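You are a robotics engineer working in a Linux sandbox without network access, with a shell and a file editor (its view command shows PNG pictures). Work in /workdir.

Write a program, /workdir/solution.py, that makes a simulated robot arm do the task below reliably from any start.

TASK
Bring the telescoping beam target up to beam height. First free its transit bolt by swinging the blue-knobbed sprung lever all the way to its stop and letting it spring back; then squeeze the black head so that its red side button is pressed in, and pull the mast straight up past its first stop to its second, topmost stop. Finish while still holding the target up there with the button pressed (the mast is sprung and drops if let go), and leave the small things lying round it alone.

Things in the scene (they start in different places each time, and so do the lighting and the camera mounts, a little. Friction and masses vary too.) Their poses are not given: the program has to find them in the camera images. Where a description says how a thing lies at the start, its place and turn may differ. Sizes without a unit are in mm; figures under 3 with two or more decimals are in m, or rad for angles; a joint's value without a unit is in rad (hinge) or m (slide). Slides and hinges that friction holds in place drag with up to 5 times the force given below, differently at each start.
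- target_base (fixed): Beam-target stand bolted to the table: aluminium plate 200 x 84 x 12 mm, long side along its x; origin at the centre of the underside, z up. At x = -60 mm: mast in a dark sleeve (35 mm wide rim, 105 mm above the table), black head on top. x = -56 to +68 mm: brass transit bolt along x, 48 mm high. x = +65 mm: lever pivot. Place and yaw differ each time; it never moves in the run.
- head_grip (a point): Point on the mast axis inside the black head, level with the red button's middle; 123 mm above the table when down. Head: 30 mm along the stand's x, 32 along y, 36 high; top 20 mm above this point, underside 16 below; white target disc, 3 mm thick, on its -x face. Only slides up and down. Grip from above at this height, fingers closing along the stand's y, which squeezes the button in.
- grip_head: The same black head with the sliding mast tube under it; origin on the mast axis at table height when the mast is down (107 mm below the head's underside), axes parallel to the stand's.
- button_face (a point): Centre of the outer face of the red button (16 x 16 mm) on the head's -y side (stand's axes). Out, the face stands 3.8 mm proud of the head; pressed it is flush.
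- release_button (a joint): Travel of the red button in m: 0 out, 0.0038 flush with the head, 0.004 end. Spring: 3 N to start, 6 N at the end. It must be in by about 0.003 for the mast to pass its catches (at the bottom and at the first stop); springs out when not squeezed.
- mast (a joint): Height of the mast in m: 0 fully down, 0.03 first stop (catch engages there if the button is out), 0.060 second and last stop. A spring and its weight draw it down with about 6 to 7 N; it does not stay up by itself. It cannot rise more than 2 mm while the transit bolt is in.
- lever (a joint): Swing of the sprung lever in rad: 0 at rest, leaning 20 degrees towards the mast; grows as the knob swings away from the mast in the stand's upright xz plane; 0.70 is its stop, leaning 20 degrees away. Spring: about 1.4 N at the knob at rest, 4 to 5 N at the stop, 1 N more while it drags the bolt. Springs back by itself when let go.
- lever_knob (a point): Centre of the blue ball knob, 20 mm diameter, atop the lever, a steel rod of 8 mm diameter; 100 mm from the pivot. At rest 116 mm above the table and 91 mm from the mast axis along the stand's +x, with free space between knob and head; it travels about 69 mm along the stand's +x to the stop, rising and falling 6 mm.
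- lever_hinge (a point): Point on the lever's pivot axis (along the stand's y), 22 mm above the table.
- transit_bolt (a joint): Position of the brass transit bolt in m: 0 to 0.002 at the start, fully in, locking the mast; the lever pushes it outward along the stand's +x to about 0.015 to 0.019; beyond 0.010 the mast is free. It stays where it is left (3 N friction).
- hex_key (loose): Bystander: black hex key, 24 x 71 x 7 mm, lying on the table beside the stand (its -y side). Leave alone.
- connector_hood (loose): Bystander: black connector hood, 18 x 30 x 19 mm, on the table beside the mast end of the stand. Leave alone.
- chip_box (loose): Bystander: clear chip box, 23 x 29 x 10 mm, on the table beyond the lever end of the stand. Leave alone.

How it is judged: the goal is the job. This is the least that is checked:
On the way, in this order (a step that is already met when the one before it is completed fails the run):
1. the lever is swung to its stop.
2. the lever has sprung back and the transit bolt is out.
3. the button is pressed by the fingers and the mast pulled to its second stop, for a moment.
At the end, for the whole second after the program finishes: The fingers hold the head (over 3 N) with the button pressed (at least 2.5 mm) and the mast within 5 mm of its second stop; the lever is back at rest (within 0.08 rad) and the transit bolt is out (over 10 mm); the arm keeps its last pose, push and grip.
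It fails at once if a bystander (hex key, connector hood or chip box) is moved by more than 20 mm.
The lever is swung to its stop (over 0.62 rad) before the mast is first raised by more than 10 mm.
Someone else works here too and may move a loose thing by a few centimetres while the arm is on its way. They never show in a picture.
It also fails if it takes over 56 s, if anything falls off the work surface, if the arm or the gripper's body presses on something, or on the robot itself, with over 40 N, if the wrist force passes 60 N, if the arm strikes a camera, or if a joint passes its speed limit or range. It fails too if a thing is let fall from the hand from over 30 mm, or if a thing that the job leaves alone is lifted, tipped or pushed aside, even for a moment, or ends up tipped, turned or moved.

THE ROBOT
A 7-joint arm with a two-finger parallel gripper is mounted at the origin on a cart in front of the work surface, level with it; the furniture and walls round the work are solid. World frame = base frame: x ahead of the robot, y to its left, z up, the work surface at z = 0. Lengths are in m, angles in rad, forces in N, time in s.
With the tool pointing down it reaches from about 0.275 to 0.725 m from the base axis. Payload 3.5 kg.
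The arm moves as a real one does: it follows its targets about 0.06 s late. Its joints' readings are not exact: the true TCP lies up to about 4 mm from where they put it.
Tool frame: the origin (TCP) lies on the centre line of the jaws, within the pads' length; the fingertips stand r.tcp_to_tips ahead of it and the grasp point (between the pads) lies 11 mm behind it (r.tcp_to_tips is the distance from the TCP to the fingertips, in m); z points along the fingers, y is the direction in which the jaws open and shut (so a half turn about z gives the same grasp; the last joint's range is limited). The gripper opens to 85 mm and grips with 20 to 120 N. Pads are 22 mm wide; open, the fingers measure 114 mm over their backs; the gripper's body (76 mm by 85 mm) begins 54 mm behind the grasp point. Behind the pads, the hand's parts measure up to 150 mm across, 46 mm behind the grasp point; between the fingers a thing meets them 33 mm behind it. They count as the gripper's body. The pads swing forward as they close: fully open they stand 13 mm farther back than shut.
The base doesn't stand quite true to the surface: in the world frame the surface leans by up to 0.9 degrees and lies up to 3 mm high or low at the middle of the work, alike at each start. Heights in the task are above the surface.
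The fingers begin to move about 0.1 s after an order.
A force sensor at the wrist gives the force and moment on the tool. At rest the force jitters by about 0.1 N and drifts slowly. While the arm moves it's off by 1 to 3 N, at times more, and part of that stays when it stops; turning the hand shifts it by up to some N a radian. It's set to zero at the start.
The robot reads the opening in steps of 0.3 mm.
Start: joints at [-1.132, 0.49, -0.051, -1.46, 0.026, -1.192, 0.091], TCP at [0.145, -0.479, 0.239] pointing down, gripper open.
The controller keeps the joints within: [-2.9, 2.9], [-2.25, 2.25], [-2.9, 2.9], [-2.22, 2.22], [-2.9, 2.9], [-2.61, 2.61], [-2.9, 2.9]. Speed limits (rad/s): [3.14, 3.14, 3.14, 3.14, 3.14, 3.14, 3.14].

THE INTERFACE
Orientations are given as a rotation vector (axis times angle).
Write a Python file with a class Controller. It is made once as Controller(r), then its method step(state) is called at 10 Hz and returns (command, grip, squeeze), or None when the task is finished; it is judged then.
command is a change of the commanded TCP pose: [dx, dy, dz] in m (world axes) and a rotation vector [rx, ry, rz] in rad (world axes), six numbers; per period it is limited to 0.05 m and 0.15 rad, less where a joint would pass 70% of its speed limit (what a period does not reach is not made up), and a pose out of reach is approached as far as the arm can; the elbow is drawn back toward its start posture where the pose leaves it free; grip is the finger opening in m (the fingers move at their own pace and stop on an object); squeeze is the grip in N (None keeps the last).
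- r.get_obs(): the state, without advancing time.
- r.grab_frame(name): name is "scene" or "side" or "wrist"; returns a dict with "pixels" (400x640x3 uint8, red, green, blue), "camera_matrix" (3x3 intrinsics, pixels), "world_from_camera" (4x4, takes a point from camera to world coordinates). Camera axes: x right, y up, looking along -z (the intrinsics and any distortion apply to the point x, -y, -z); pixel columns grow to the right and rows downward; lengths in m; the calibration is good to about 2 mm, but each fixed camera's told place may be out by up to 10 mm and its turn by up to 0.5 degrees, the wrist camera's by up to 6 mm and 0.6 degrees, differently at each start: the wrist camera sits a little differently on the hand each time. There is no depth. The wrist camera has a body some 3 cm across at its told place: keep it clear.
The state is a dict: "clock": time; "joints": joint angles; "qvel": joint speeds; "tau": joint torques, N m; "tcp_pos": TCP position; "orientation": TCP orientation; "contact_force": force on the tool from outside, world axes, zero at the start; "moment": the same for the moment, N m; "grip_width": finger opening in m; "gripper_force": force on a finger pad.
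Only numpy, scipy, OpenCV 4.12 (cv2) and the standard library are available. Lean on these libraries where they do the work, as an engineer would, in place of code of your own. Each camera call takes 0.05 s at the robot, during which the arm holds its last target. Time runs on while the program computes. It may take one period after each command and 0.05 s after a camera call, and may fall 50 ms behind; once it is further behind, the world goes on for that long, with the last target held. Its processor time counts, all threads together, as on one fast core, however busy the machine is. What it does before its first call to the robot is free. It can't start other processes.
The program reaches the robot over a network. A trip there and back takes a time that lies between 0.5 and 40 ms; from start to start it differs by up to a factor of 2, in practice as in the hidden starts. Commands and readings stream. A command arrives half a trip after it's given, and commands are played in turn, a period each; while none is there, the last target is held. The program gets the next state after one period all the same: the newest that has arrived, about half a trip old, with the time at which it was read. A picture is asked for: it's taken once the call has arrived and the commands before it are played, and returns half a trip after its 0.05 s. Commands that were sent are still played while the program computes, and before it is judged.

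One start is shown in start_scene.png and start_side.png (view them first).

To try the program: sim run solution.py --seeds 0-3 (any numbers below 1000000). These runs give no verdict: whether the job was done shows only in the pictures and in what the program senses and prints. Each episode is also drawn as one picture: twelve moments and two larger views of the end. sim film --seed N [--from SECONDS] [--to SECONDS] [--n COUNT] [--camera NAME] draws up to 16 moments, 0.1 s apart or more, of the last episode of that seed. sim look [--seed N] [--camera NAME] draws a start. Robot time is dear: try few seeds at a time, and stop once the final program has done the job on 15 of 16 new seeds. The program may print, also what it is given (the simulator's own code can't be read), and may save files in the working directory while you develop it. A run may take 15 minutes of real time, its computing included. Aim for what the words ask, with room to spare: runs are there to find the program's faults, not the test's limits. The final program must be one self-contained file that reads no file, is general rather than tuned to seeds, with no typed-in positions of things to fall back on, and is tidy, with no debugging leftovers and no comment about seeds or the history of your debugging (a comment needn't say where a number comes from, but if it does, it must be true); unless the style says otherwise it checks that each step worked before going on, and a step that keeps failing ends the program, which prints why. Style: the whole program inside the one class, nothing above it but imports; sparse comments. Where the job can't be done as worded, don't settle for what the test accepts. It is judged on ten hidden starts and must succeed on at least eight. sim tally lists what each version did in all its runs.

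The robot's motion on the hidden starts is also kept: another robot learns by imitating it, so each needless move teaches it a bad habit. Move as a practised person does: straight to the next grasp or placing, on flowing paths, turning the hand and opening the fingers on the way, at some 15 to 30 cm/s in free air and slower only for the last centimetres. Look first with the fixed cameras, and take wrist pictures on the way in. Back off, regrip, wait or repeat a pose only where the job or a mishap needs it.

View /workdir/start_scene.png

View /workdir/start_side.png

```bash
cd /workdir; ls -la; sim --help; sim run --help; sim look --help; sim film --help; nproc; python3 -c "import cv2,scipy;print(cv2.__version__,scipy.__version__)"
```

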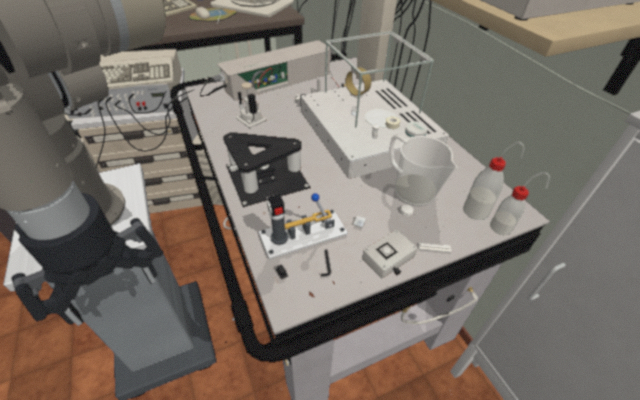

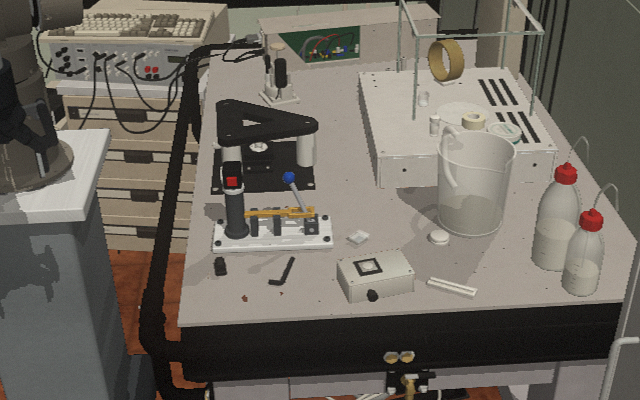

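```text
total 856
drwxr-xr-x  3 agent agent   4096 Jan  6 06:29 .
drwxr-xr-x 23 root  root    4096 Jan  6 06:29 ..
drwxr-xr-x  2 agent agent   4096 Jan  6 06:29 pics
-rw-r--r--  1 agent agent 415255 Jan  1  1970 start_scene.png
-rw-r--r--  1 agent agent 443767 Jan  1  1970 start_side.png
usage: sim [-h] {run,look,film,tally} ...

positional arguments:
  {run,look,film,tally}

options:
  -h, --help            show this help message and exit
usage: sim run [-h] [--seeds SEEDS] [--film] program

positional arguments:
  program

options:
  -h, --help     show this help message and exit
  --seeds SEEDS
  --film
usage: sim look [-h] [--seed SEED] [--camera CAMERA]

options:
  -h, --help       show this help message and exit
  --seed SEED
  --camera CAMERA
usage: sim film [-h] [--seed SEED] [--from START] [--to STOP] [--n N]
                [--camera CAMERA]

options:
  -h, --help       show this help message and exit
  --seed SEED
  --from START
  --to STOP
  --n N
  --camera CAMERA
4
4.12.0 1.16.1
```

```bash
cd /workdir; for s in 1 2 3; do sim look --seed $s; done; sim look --seed 1 --camera wrist; ls pics; sim tally
```

```text
picture: /workdir/pics/look_1.png
picture: /workdir/pics/look_2.png
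picture: /workdir/pics/look_3.png
picture: /workdir/pics/look_4.png
look_1.png
look_2.png
look_3.png
look_4.png
no runs yet
```

View /workdir/pics/look_1.png

View /workdir/pics/look_2.png

View /workdir/pics/look_3.png

View /workdir/pics/look_4.png

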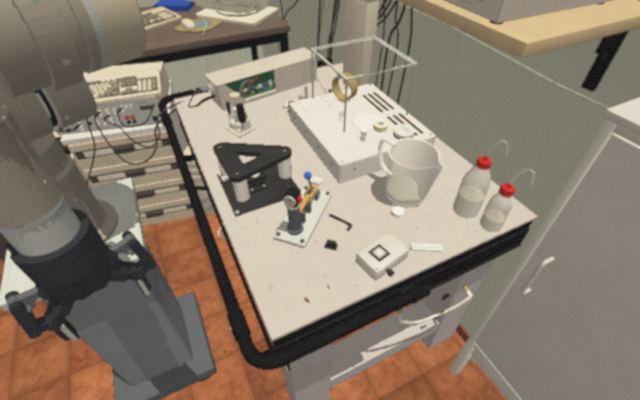

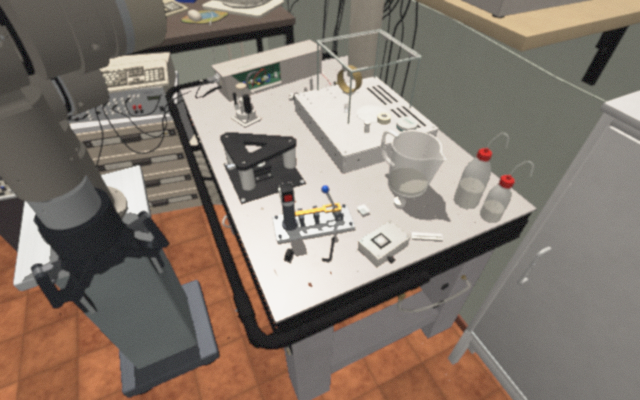

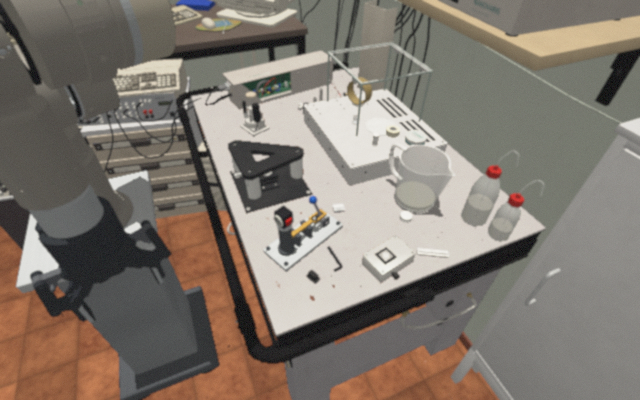

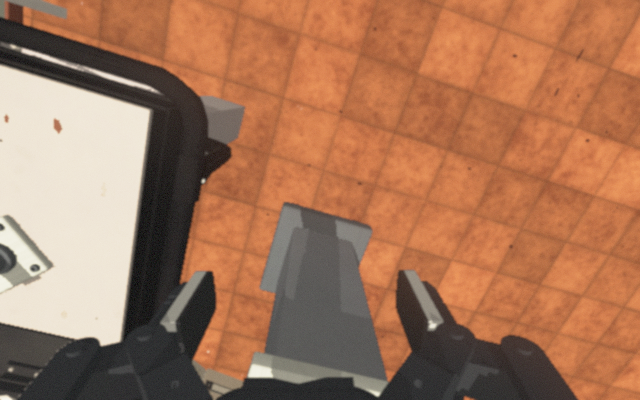

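```bash
cd /workdir; mkdir -p data; cat > probe.py <<'E'
import numpy as np, pickle, glob
class Controller:
    def __init__(s, r):
        s.r=r
    def step(s, st):
        d={n:s.r.grab_frame(n) for n in ("scene","side","wrist")}
        d['st']=st
        k=len(glob.glob('/workdir/data/s_*.pkl'))
        import hashlib
        h=hashlib.md5(d['side']['pixels'].tobytes()).hexdigest()[:6]
        pickle.dump(d,open(f'data/s_{h}.pkl','wb'))
        np.set_printoptions(precision=4,suppress=True)
        print(h, s.r.tcp_to_tips, [a for a in dir(s.r) if a[0]!='_'])
        if k==0:
            print(st)
            for n in ("scene","side","wrist"): print(n,{a:b for a,b in d[n].items() if a!='pixels'})
        return None
E
time sim run probe.py --seeds 0-9; ls data
```

```text
seed 0: ran (1.47 s)
  peaks (forces smoothed over 0.04 s; joint_speed as a share of its limit): {'wrist_N': 0.06, 'joint_speed': 0.0}
  printed:
    d42e86 0.008 ['Unreachable', 'get_obs', 'grab_frame', 'tcp_to_tips']
seed 1: ran (1.47 s)
  peaks (forces smoothed over 0.04 s; joint_speed as a share of its limit): {'wrist_N': 0.06, 'joint_speed': 0.0}
  printed:
    698757 0.008 ['Unreachable', 'get_obs', 'grab_frame', 'tcp_to_tips']
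seed 2: ran (1.47 s)
  peaks (forces smoothed over 0.04 s; joint_speed as a share of its limit): {'wrist_N': 0.06, 'joint_speed': 0.0}
  printed:
    788c51 0.008 ['Unreachable', 'get_obs', 'grab_frame', 'tcp_to_tips']
    {'clock': 0.0, 'joints': array([-1.1314,  0.49  , -0.0488, -1.4602,  0.0267, -1.1923,  0.0911]), 'qvel': array([ 0.0025,  0.0001,  0.0017, -0.0001,  0.0006,  0.0002, -0.    ]), 'tau': array([ -0.8606, -75.1303,  -7.812 ,  27.2211,  -2.0136,   0.0071,
            -0.0011]), 'tcp_pos': array([ 0.1461, -0.4782,  0.239 ]), 'orientation': array([-2.5227,  1.8695, -0.0012]), 'contact_force': array([0., 0., 0.]), 'moment': array([ 0.0006,  0.0032, -0.0017]), 'gripper_force': 0.0, 'grip_width': 0.085412}
    scene {'camera_matrix': array([[359.6542,   0.    , 322.352 ],
           [  0.    , 359.6542, 201.4089],
           [  0.    ,   0.    ,   1.    ]]), 'world_from_camera': array([[ 0.9011,  0.2965, -0.3163,  0.2677],
           [-0.4334,  0.6355, -0.639 , -0.8401],
           [ 0.0116,  0.7129,  0.7011,  0.6891],
           [ 0.    ,  0.    ,  0.    ,  1.    ]])}
    side {'camera_matrix': array([[810.0211,   0.    , 316.0399],
           [  0.    , 810.0211, 195.402 ],
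           [  0.    ,   0.    ,   1.    ]]), 'world_from_camera': array([[ 0.9982,  0.0317, -0.0519,  0.4905],
           [-0.0608,  0.5083, -0.859 , -1.4107],
           [-0.0008,  0.8606,  0.5093,  0.7923],
           [ 0.    ,  0.    ,  0.    ,  1.    ]])}
    wrist {'camera_matrix': array([[316.6347,   0.    , 317.0176],
           [  0.    , 316.6347, 201.3262],
           [  0.    ,   0.    ,   1.    ]]), 'world_from_camera': array([[-0.9568,  0.2749,  0.0947,  0.1699],
           [-0.2908, -0.904 , -0.3133, -0.5606],
           [-0.0005, -0.3273,  0.9449,  0.3737],
           [ 0.    ,  0.    ,  0.    ,  1.    ]])}
seed 3: ran (1.47 s)
  peaks (forces smoothed over 0.04 s; joint_speed as a share of its limit): {'wrist_N': 0.06, 'joint_speed': 0.0}
  printed:
    7b22b1 0.008 ['Unreachable', 'get_obs', 'grab_frame', 'tcp_to_tips']
seed 4: ran (1.47 s)
  peaks (forces smoothed over 0.04 s; joint_speed as a share of its limit): {'wrist_N': 0.06, 'joint_speed': 0.0}
  printed:
    dc0cfc 0.008 ['Unreachable', 'get_obs', 'grab_frame', 'tcp_to_tips']
seed 5: ran (1.47 s)
  peaks (forces smoothed over 0.04 s; joint_speed as a share of its limit): {'wrist_N': 0.06, 'joint_speed': 0.0}
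  printed:
    066381 0.008 ['Unreachable', 'get_obs', 'grab_frame', 'tcp_to_tips']
seed 6: ran (1.47 s)
  peaks (forces smoothed over 0.04 s; joint_speed as a share of its limit): {'wrist_N': 0.06, 'joint_speed': 0.0}
  printed:
    48328c 0.008 ['Unreachable', 'get_obs', 'grab_frame', 'tcp_to_tips']
seed 7: ran (1.47 s)
  peaks (forces smoothed over 0.04 s; joint_speed as a share of its limit): {'wrist_N': 0.06, 'joint_speed': 0.0}
  printed:
    cbf190 0.008 ['Unreachable', 'get_obs', 'grab_frame', 'tcp_to_tips']
seed 8: ran (1.47 s)
  peaks (forces smoothed over 0.04 s; joint_speed as a share of its limit): {'wrist_N': 0.06, 'joint_speed': 0.0}
  printed:
    25616d 0.008 ['Unreachable', 'get_obs', 'grab_frame', 'tcp_to_tips']
seed 9: ran (1.47 s)
  peaks (forces smoothed over 0.04 s; joint_speed as a share of its limit): {'wrist_N': 0.06, 'joint_speed': 0.0}
  printed:
    cb636c 0.008 ['Unreachable', 'get_obs', 'grab_frame', 'tcp_to_tips']
10 run
s_066381.pkl
s_25616d.pkl
s_48328c.pkl
s_698757.pkl
s_788c51.pkl
s_7b22b1.pkl
s_cb636c.pkl
s_cbf190.pkl
s_d42e86.pkl
s_dc0cfc.pkl

real	0m31.866s
user	0m0.041s
sys	0m0.000s
```

```bash
cd /workdir; cat > v1.py <<'E'
import pickle,cv2,numpy as np
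H="d42e86 698757 788c51 7b22b1 dc0cfc 066381 48328c cbf190 25616d cb636c".split()
if __name__=="__main__":
  for cam,(x0,y0,w,h,sc) in dict(side=(170,110,240,200,2),scene=(230,150,160,133,3)).items():
    T=[]
    for k in H:
        d=pickle.load(open(f'data/s_{k}.pkl','rb'))
        T.append(cv2.resize(d[cam]['pixels'][y0:y0+h,x0:x0+w,::-1],(480,400),interpolation=cv2.INTER_CUBIC))
    T+= [T[0]*0]*2
    cv2.imwrite(f'pics/m_{cam}.png',np.vstack([np.hstack(T[i:i+4]) for i in (0,4,8)]))
E
python3 v1.py
```

View /workdir/pics/m_side.png

View /workdir/pics/m_scene.png

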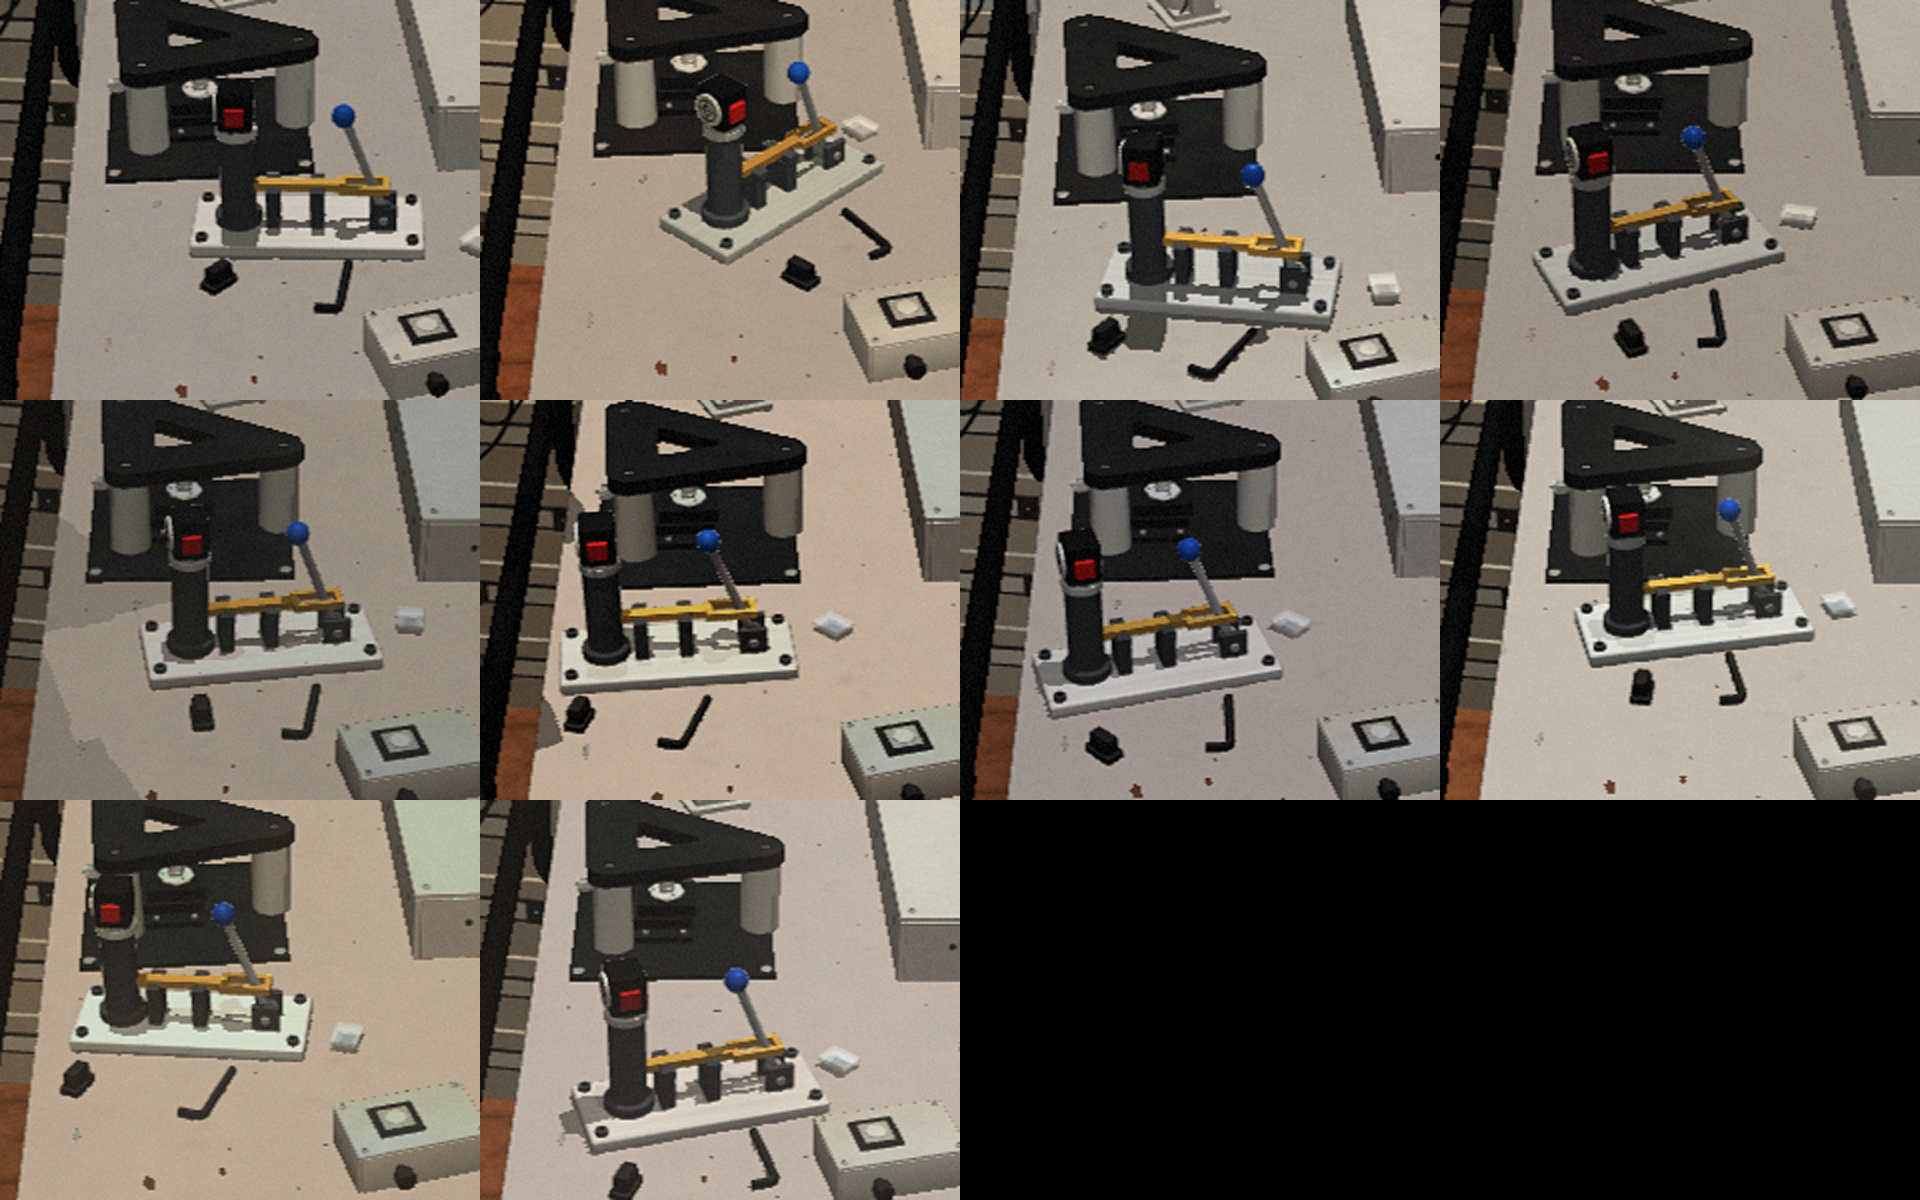

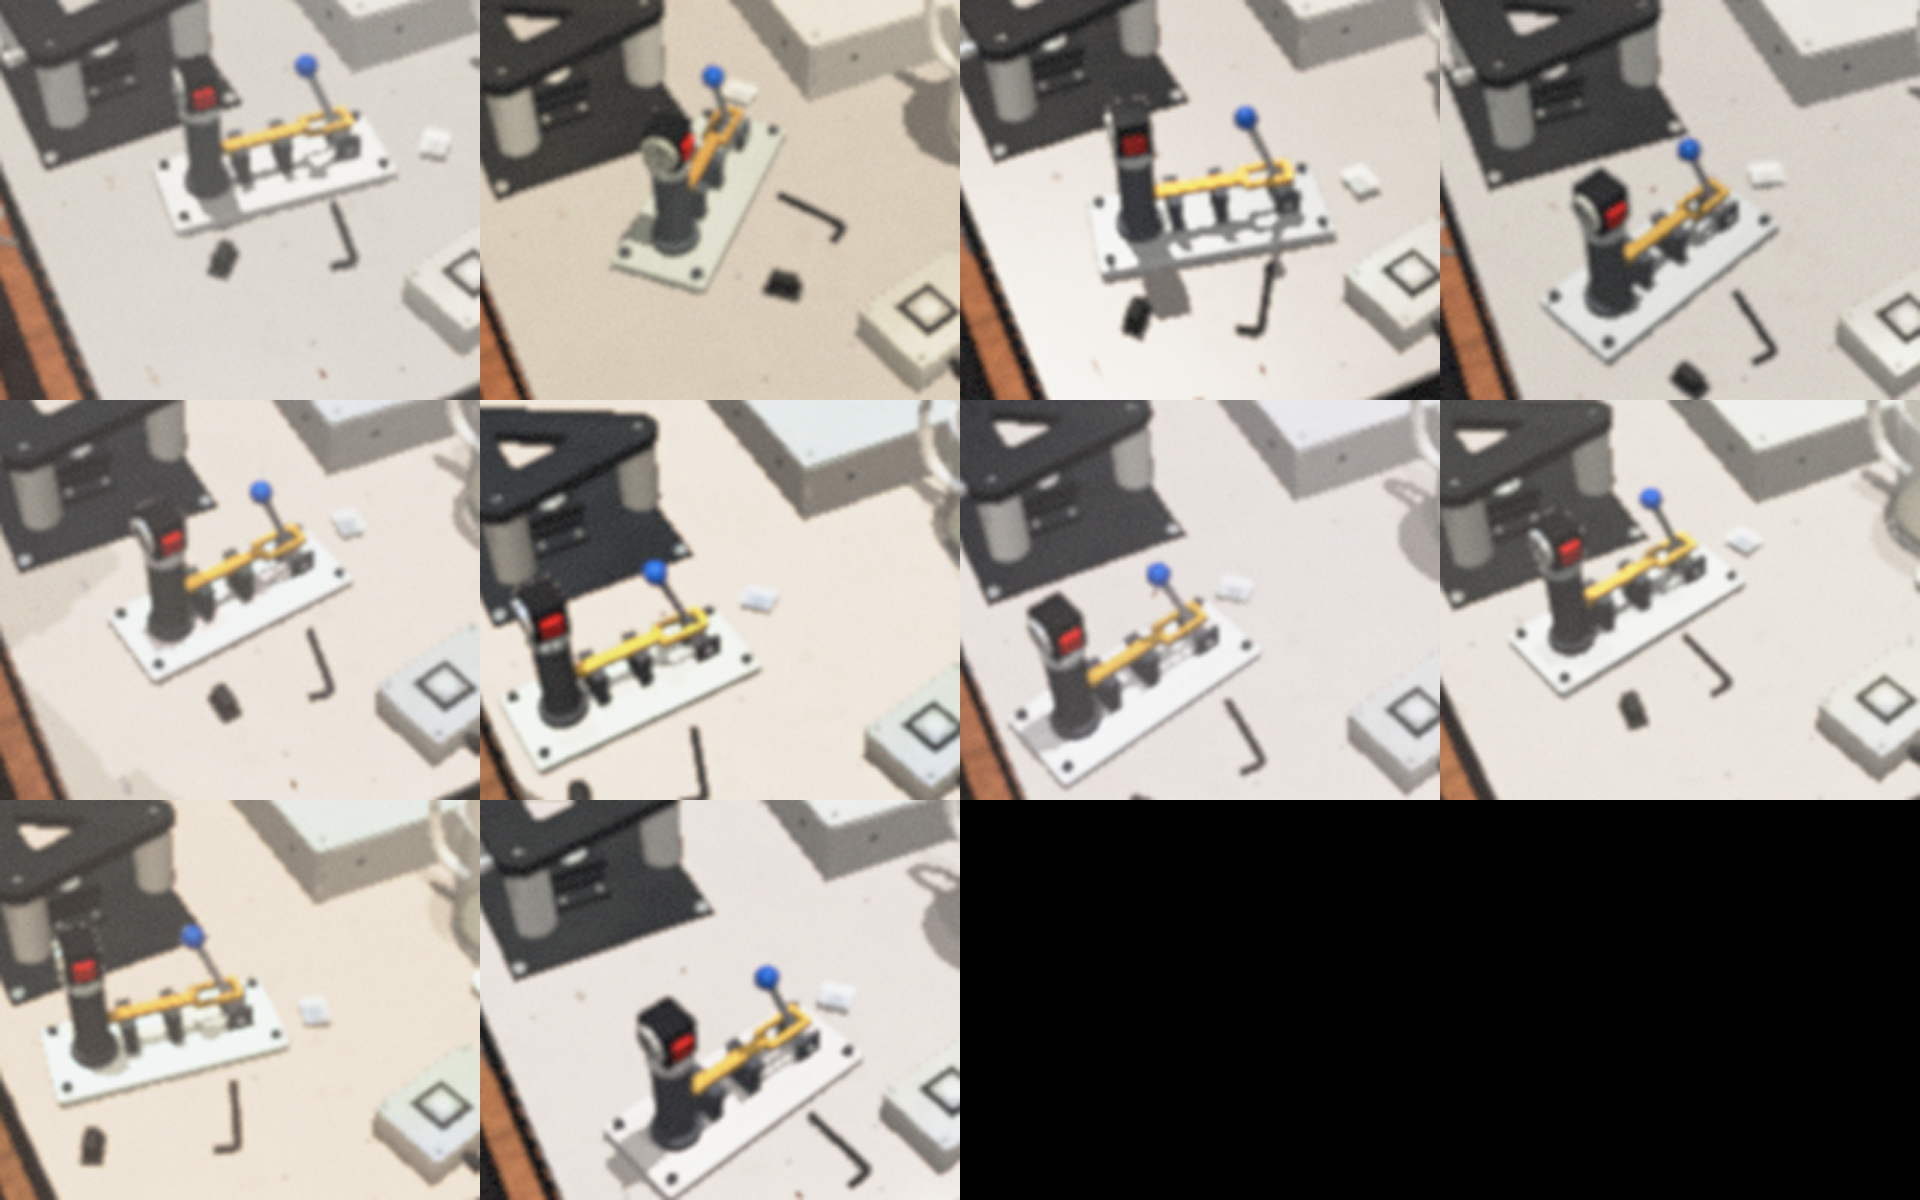

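```bash
cd /workdir; cat > c1.py <<'E'
import pickle,cv2,numpy as np
from v1 import H
np.set_printoptions(precision=4,suppress=True,linewidth=150)
def blobs(f,kind):
    p=f['pixels'].astype(np.float32); R,G,B=p[...,0],p[...,1],p[...,2]
    if kind=='blue': m=(B-np.maximum(R,G)>25)&(B>1.6*R)
    else: m=(R-np.maximum(G,B)>30)&(R>2*G)&(G<B+0.15*R)
    n,l,s,c=cv2.connectedComponentsWithStats(m.astype(np.uint8))
    return [(c[i],s[i,4]) for i in range(1,n) if s[i,4]>=4]
def ray(f,uv):
    K=f['camera_matrix'];T=f['world_from_camera']
    d=T[:3,:3]@np.array([(uv[0]-K[0,2])/K[0,0],-(uv[1]-K[1,2])/K[1,1],-1]);return T[:3,3],d
for k in H:
    d=pickle.load(open(f'data/s_{k}.pkl','rb'));print(k)
    for cam in('scene','side'):
        for kind,z in(('blue',.116),('red',.123)):
            o=[]
            for uv,a in blobs(d[cam],kind):
                c,v=ray(d[cam],uv);t=(z-c[2])/v[2]
                o.append(f"{(c+t*v)[:2]} {np.sqrt(a)*t/d[cam]['camera_matrix'][0,0]*1000:.0f}")
            print('  ',cam,kind,o)
    from scipy.spatial.transform import Rotation as Ro
    Rt=Ro.from_rotvec(d['st']['orientation']).as_matrix();T=d['wrist']['world_from_camera']
    print('  w',Rt.T@(T[:3,3]-d['st']['tcp_pos']),Ro.from_matrix(Rt.T@T[:3,:3]).as_rotvec(),d['wrist']['camera_matrix'][:2].ravel())
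T=[pickle.load(open(f'data/s_{k}.pkl','rb'))['wrist']['pixels'][200:,:,::-1] for k in H]
cv2.imwrite('pics/m.png',np.vstack([np.hstack(T[i:i+2]) for i in range(0,10,2)]))
E
python3 c1.py
```

View /workdir/pics/m.png

```text
d42e86
   scene blue ['[0.5377 1.4049] 78', '[ 0.5906 -0.227 ] 13']
   scene red ['[ 0.9944 -0.3501] 30', '[ 0.964  -0.4561] 28', '[ 0.497  -0.2314] 13']
   side blue ['[0.655 0.267] 10', '[0.6161 0.251 ] 7', '[0.6401 0.2321] 8', '[ 0.5829 -0.2334] 17']
   side red ['[0.6145 0.3086] 14', '[0.5796 0.2233] 5', '[0.2306 0.1723] 11', '[0.247  0.1695] 11', '[ 0.4911 -0.2411] 16', '[ 0.9585 -0.3223] 32', '[ 0.9495 -0.4565] 30']
  w [ 0.0857  0.001  -0.1347] [2.0401 2.0408 0.3416] [316.6347   0.     317.0176   0.     316.6347 201.3262]
698757
   scene blue ['[0.5307 1.3855] 93', '[0.5937 0.3036] 8', '[ 0.5681 -0.1944] 14']
   scene red ['[0.1958 0.2756] 7', '[0.2109 0.2694] 7', '[ 0.9898 -0.3529] 31', '[ 0.963  -0.4554] 29', '[ 0.5115 -0.2682] 13']
   side blue ['[0.6666 0.252 ] 10', '[0.6264 0.2366] 8', '[0.6518 0.2184] 9', '[ 0.5676 -0.2055] 16']
   side red ['[0.6198 0.2775] 16', '[0.5861 0.1851] 4', '[0.2453 0.1663] 12', '[0.2613 0.1604] 11', '[ 0.513  -0.2795] 15', '[ 0.9638 -0.3344] 32', '[ 0.9568 -0.4647] 30']
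  w [ 0.0857  0.001  -0.1347] [2.04   2.0408 0.3416] [316.6347   0.     317.0176   0.     316.6347 201.3262]
788c51
   scene blue ['[0.5293 1.3208] 30', '[0.6288 0.3318] 8', '[0.5866 0.3164] 7', '[ 0.5495 -0.2817] 14']
   scene red ['[0.1832 0.2859] 8', '[0.1983 0.2804] 6', '[ 0.9833 -0.3437] 31', '[ 0.9547 -0.448 ] 29', '[ 0.4573 -0.2797] 16']
   side blue ['[0.6674 0.2954] 10', '[0.6262 0.2797] 9', '[0.5671 0.2686] 5', '[0.6526 0.2591] 9', '[ 0.5588 -0.2746] 17']
   side red ['[0.6239 0.3341] 14', '[0.5897 0.2469] 4', '[0.2408 0.1933] 11', '[0.2571 0.1879] 11', '[ 0.9722 -0.3011] 32', '[ 0.466  -0.2757] 16', '[ 0.9653 -0.4362] 30']
  w [ 0.0857  0.001  -0.1347] [2.04   2.0409 0.3417] [316.6347   0.     317.0176   0.     316.6347 201.3262]
7b22b1
   scene blue ['[0.516  1.3215] 86', '[ 0.5153 -0.2683] 14']
   scene red ['[0.1886 0.2662] 7', '[0.2039 0.2607] 7', '[ 0.9835 -0.35  ] 30', '[ 0.9577 -0.4522] 28', '[ 0.4376 -0.3179] 15']
   side blue ['[0.664 0.236] 8', '[0.6252 0.2215] 6', '[0.6483 0.2025] 7', '[ 0.5231 -0.2795] 16']
   side red ['[0.6215 0.272 ] 13', '[0.5901 0.1966] 6', '[0.2466 0.1434] 11', '[0.2621 0.1397] 11', '[ 0.9657 -0.3299] 31', '[ 0.4463 -0.3309] 16', '[ 0.9578 -0.4608] 30']
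  w [ 0.0857  0.001  -0.1347] [2.04   2.0408 0.3416] [316.6347   0.     317.0176   0.     316.6347 201.3262]
dc0cfc
   scene blue ['[0.5845 0.3128] 7', '[ 0.5584 -0.2394] 13']
   scene red ['[0.1815 0.2942] 6', '[0.1975 0.2885] 7', '[ 0.9824 -0.3486] 30', '[ 0.9572 -0.4509] 28', '[ 0.4701 -0.2672] 12']
   side blue ['[0.6542 0.274 ] 8', '[0.6157 0.259 ] 4', '[0.6397 0.2388] 7', '[ 0.5582 -0.244 ] 15']
   side red ['[0.6136 0.3148] 12', '[0.2269 0.1856] 11', '[0.243  0.1818] 11', '[ 0.4703 -0.2774] 16', '[ 0.9583 -0.3257] 31', '[ 0.9514 -0.4573] 30']
  w [ 0.0857  0.001  -0.1347] [2.04   2.0409 0.3416] [316.6347   0.     317.0176   0.     316.6347 201.3262]
066381
   scene blue ['[0.5132 1.3437] 92', '[0.6285 0.3149] 9', '[0.5868 0.2952] 7', '[ 0.4893 -0.2506] 17']
   scene red ['[0.1891 0.27  ] 8', '[0.2041 0.2638] 8', '[ 0.9892 -0.3511] 31', '[ 0.962  -0.4533] 29', '[ 0.399  -0.2747] 17']
   side blue ['[0.6578 0.2873] 9', '[0.6172 0.2764] 8', '[0.6415 0.2519] 8', '[ 0.4811 -0.2398] 16']
   side red ['[0.612 0.327] 14', '[0.5822 0.2484] 4', '[0.2323 0.1862] 12', '[0.2488 0.1813] 11', '[ 0.9629 -0.3042] 32', '[ 0.3911 -0.2656] 16', '[ 0.956  -0.4413] 31']
  w [ 0.0857  0.001  -0.1347] [2.04   2.0409 0.3416] [316.6347   0.     317.0176   0.     316.6347 201.3262]
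48328c
   scene blue ['[0.5226 1.3933] 91', '[0.6366 0.3395] 9', '[0.5946 0.3239] 8', '[0.6211 0.3058] 8', '[0.5412 0.3291] 7', '[ 0.4929 -0.2656] 13']
   scene red ['[0.1906 0.2998] 7', '[0.2056 0.2945] 7', '[ 0.9969 -0.3421] 30', '[ 0.9714 -0.445 ] 28', '[ 0.4077 -0.3043] 14']
   side blue ['[0.6712 0.2839] 10', '[0.6296 0.2697] 9', '[0.5704 0.2548] 4', '[0.6565 0.2483] 9', '[ 0.4967 -0.2632] 17']
   side red ['[0.6273 0.32  ] 14', '[0.5928 0.2323] 5', '[0.2436 0.1845] 11', '[0.259  0.1811] 11', '[ 0.9752 -0.3047] 32', '[ 0.4125 -0.3042] 17', '[ 0.967  -0.4391] 30']
  w [ 0.0857  0.001  -0.1347] [2.04   2.0408 0.3417] [316.6347   0.     317.0176   0.     316.6347 201.3262]
cbf190
   scene blue ['[0.5406 1.3696] 84', '[ 0.5394 -0.2075] 13']
   scene red ['[0.1843 0.2744] 6', '[0.1991 0.2706] 7', '[ 0.9888 -0.3495] 27', '[ 0.9607 -0.4522] 22', '[ 0.4547 -0.2402] 14']
   side blue ['[0.6511 0.2694] 8', '[0.636  0.2338] 6', '[ 0.5354 -0.2012] 16']
   side red ['[0.6098 0.315 ] 10', '[0.2282 0.1607] 11', '[0.244  0.1557] 11', '[ 0.4502 -0.2387] 16', '[ 0.9605 -0.3057] 32', '[ 0.9519 -0.4433] 30']
  w [ 0.0857  0.001  -0.1347] [2.0401 2.0408 0.3415] [316.6347   0.     317.0176   0.     316.6347 201.3262]
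25616d
   scene blue ['[0.5523 1.3219] 70', '[ 0.5176 -0.2428] 13']
   scene red ['[0.1929 0.2694] 7', '[0.2087 0.2648] 6', '[ 1.0005 -0.3525] 29', '[ 0.9733 -0.4542] 26', '[ 0.4249 -0.2472] 15']
   side blue ['[0.6649 0.2447] 8', '[0.6252 0.2339] 7', '[0.6497 0.2115] 7', '[ 0.5112 -0.2535] 15']
   side red ['[0.6216 0.2833] 13', '[0.2462 0.1575] 11', '[0.2619 0.1538] 10', '[ 0.4191 -0.2598] 16', '[ 0.9626 -0.3358] 31', '[ 0.9562 -0.4668] 30']
  w [ 0.0857  0.001  -0.1347] [2.04   2.0407 0.3417] [316.6347   0.     317.0176   0.     316.6347 201.3262]
cb636c
   scene blue ['[0.5326 1.3316] 35', '[0.6315 0.3443] 8', '[0.5884 0.326 ] 7', '[0.6118 0.3065] 7', '[ 0.5237 -0.3182] 14']
   scene red ['[0.1818 0.2955] 8', '[0.1968 0.289 ] 7', '[ 0.9922 -0.3435] 32', '[ 0.9621 -0.4475] 29', '[ 0.4388 -0.357 ] 15']
   side blue ['[0.6498 0.2779] 8', '[0.6106 0.2641] 6', '[0.6339 0.2418] 7', '[ 0.5183 -0.3193] 15']
   side red ['[0.6077 0.3208] 13', '[0.2264 0.1779] 11', '[0.242  0.1747] 11', '[ 0.9536 -0.3122] 31', '[ 0.4351 -0.3644] 15', '[ 0.9467 -0.4481] 30']
  w [ 0.0857  0.001  -0.1347] [2.0399 2.0408 0.3417] [316.6347   0.     317.0176   0.     316.6347 201.3262]
```

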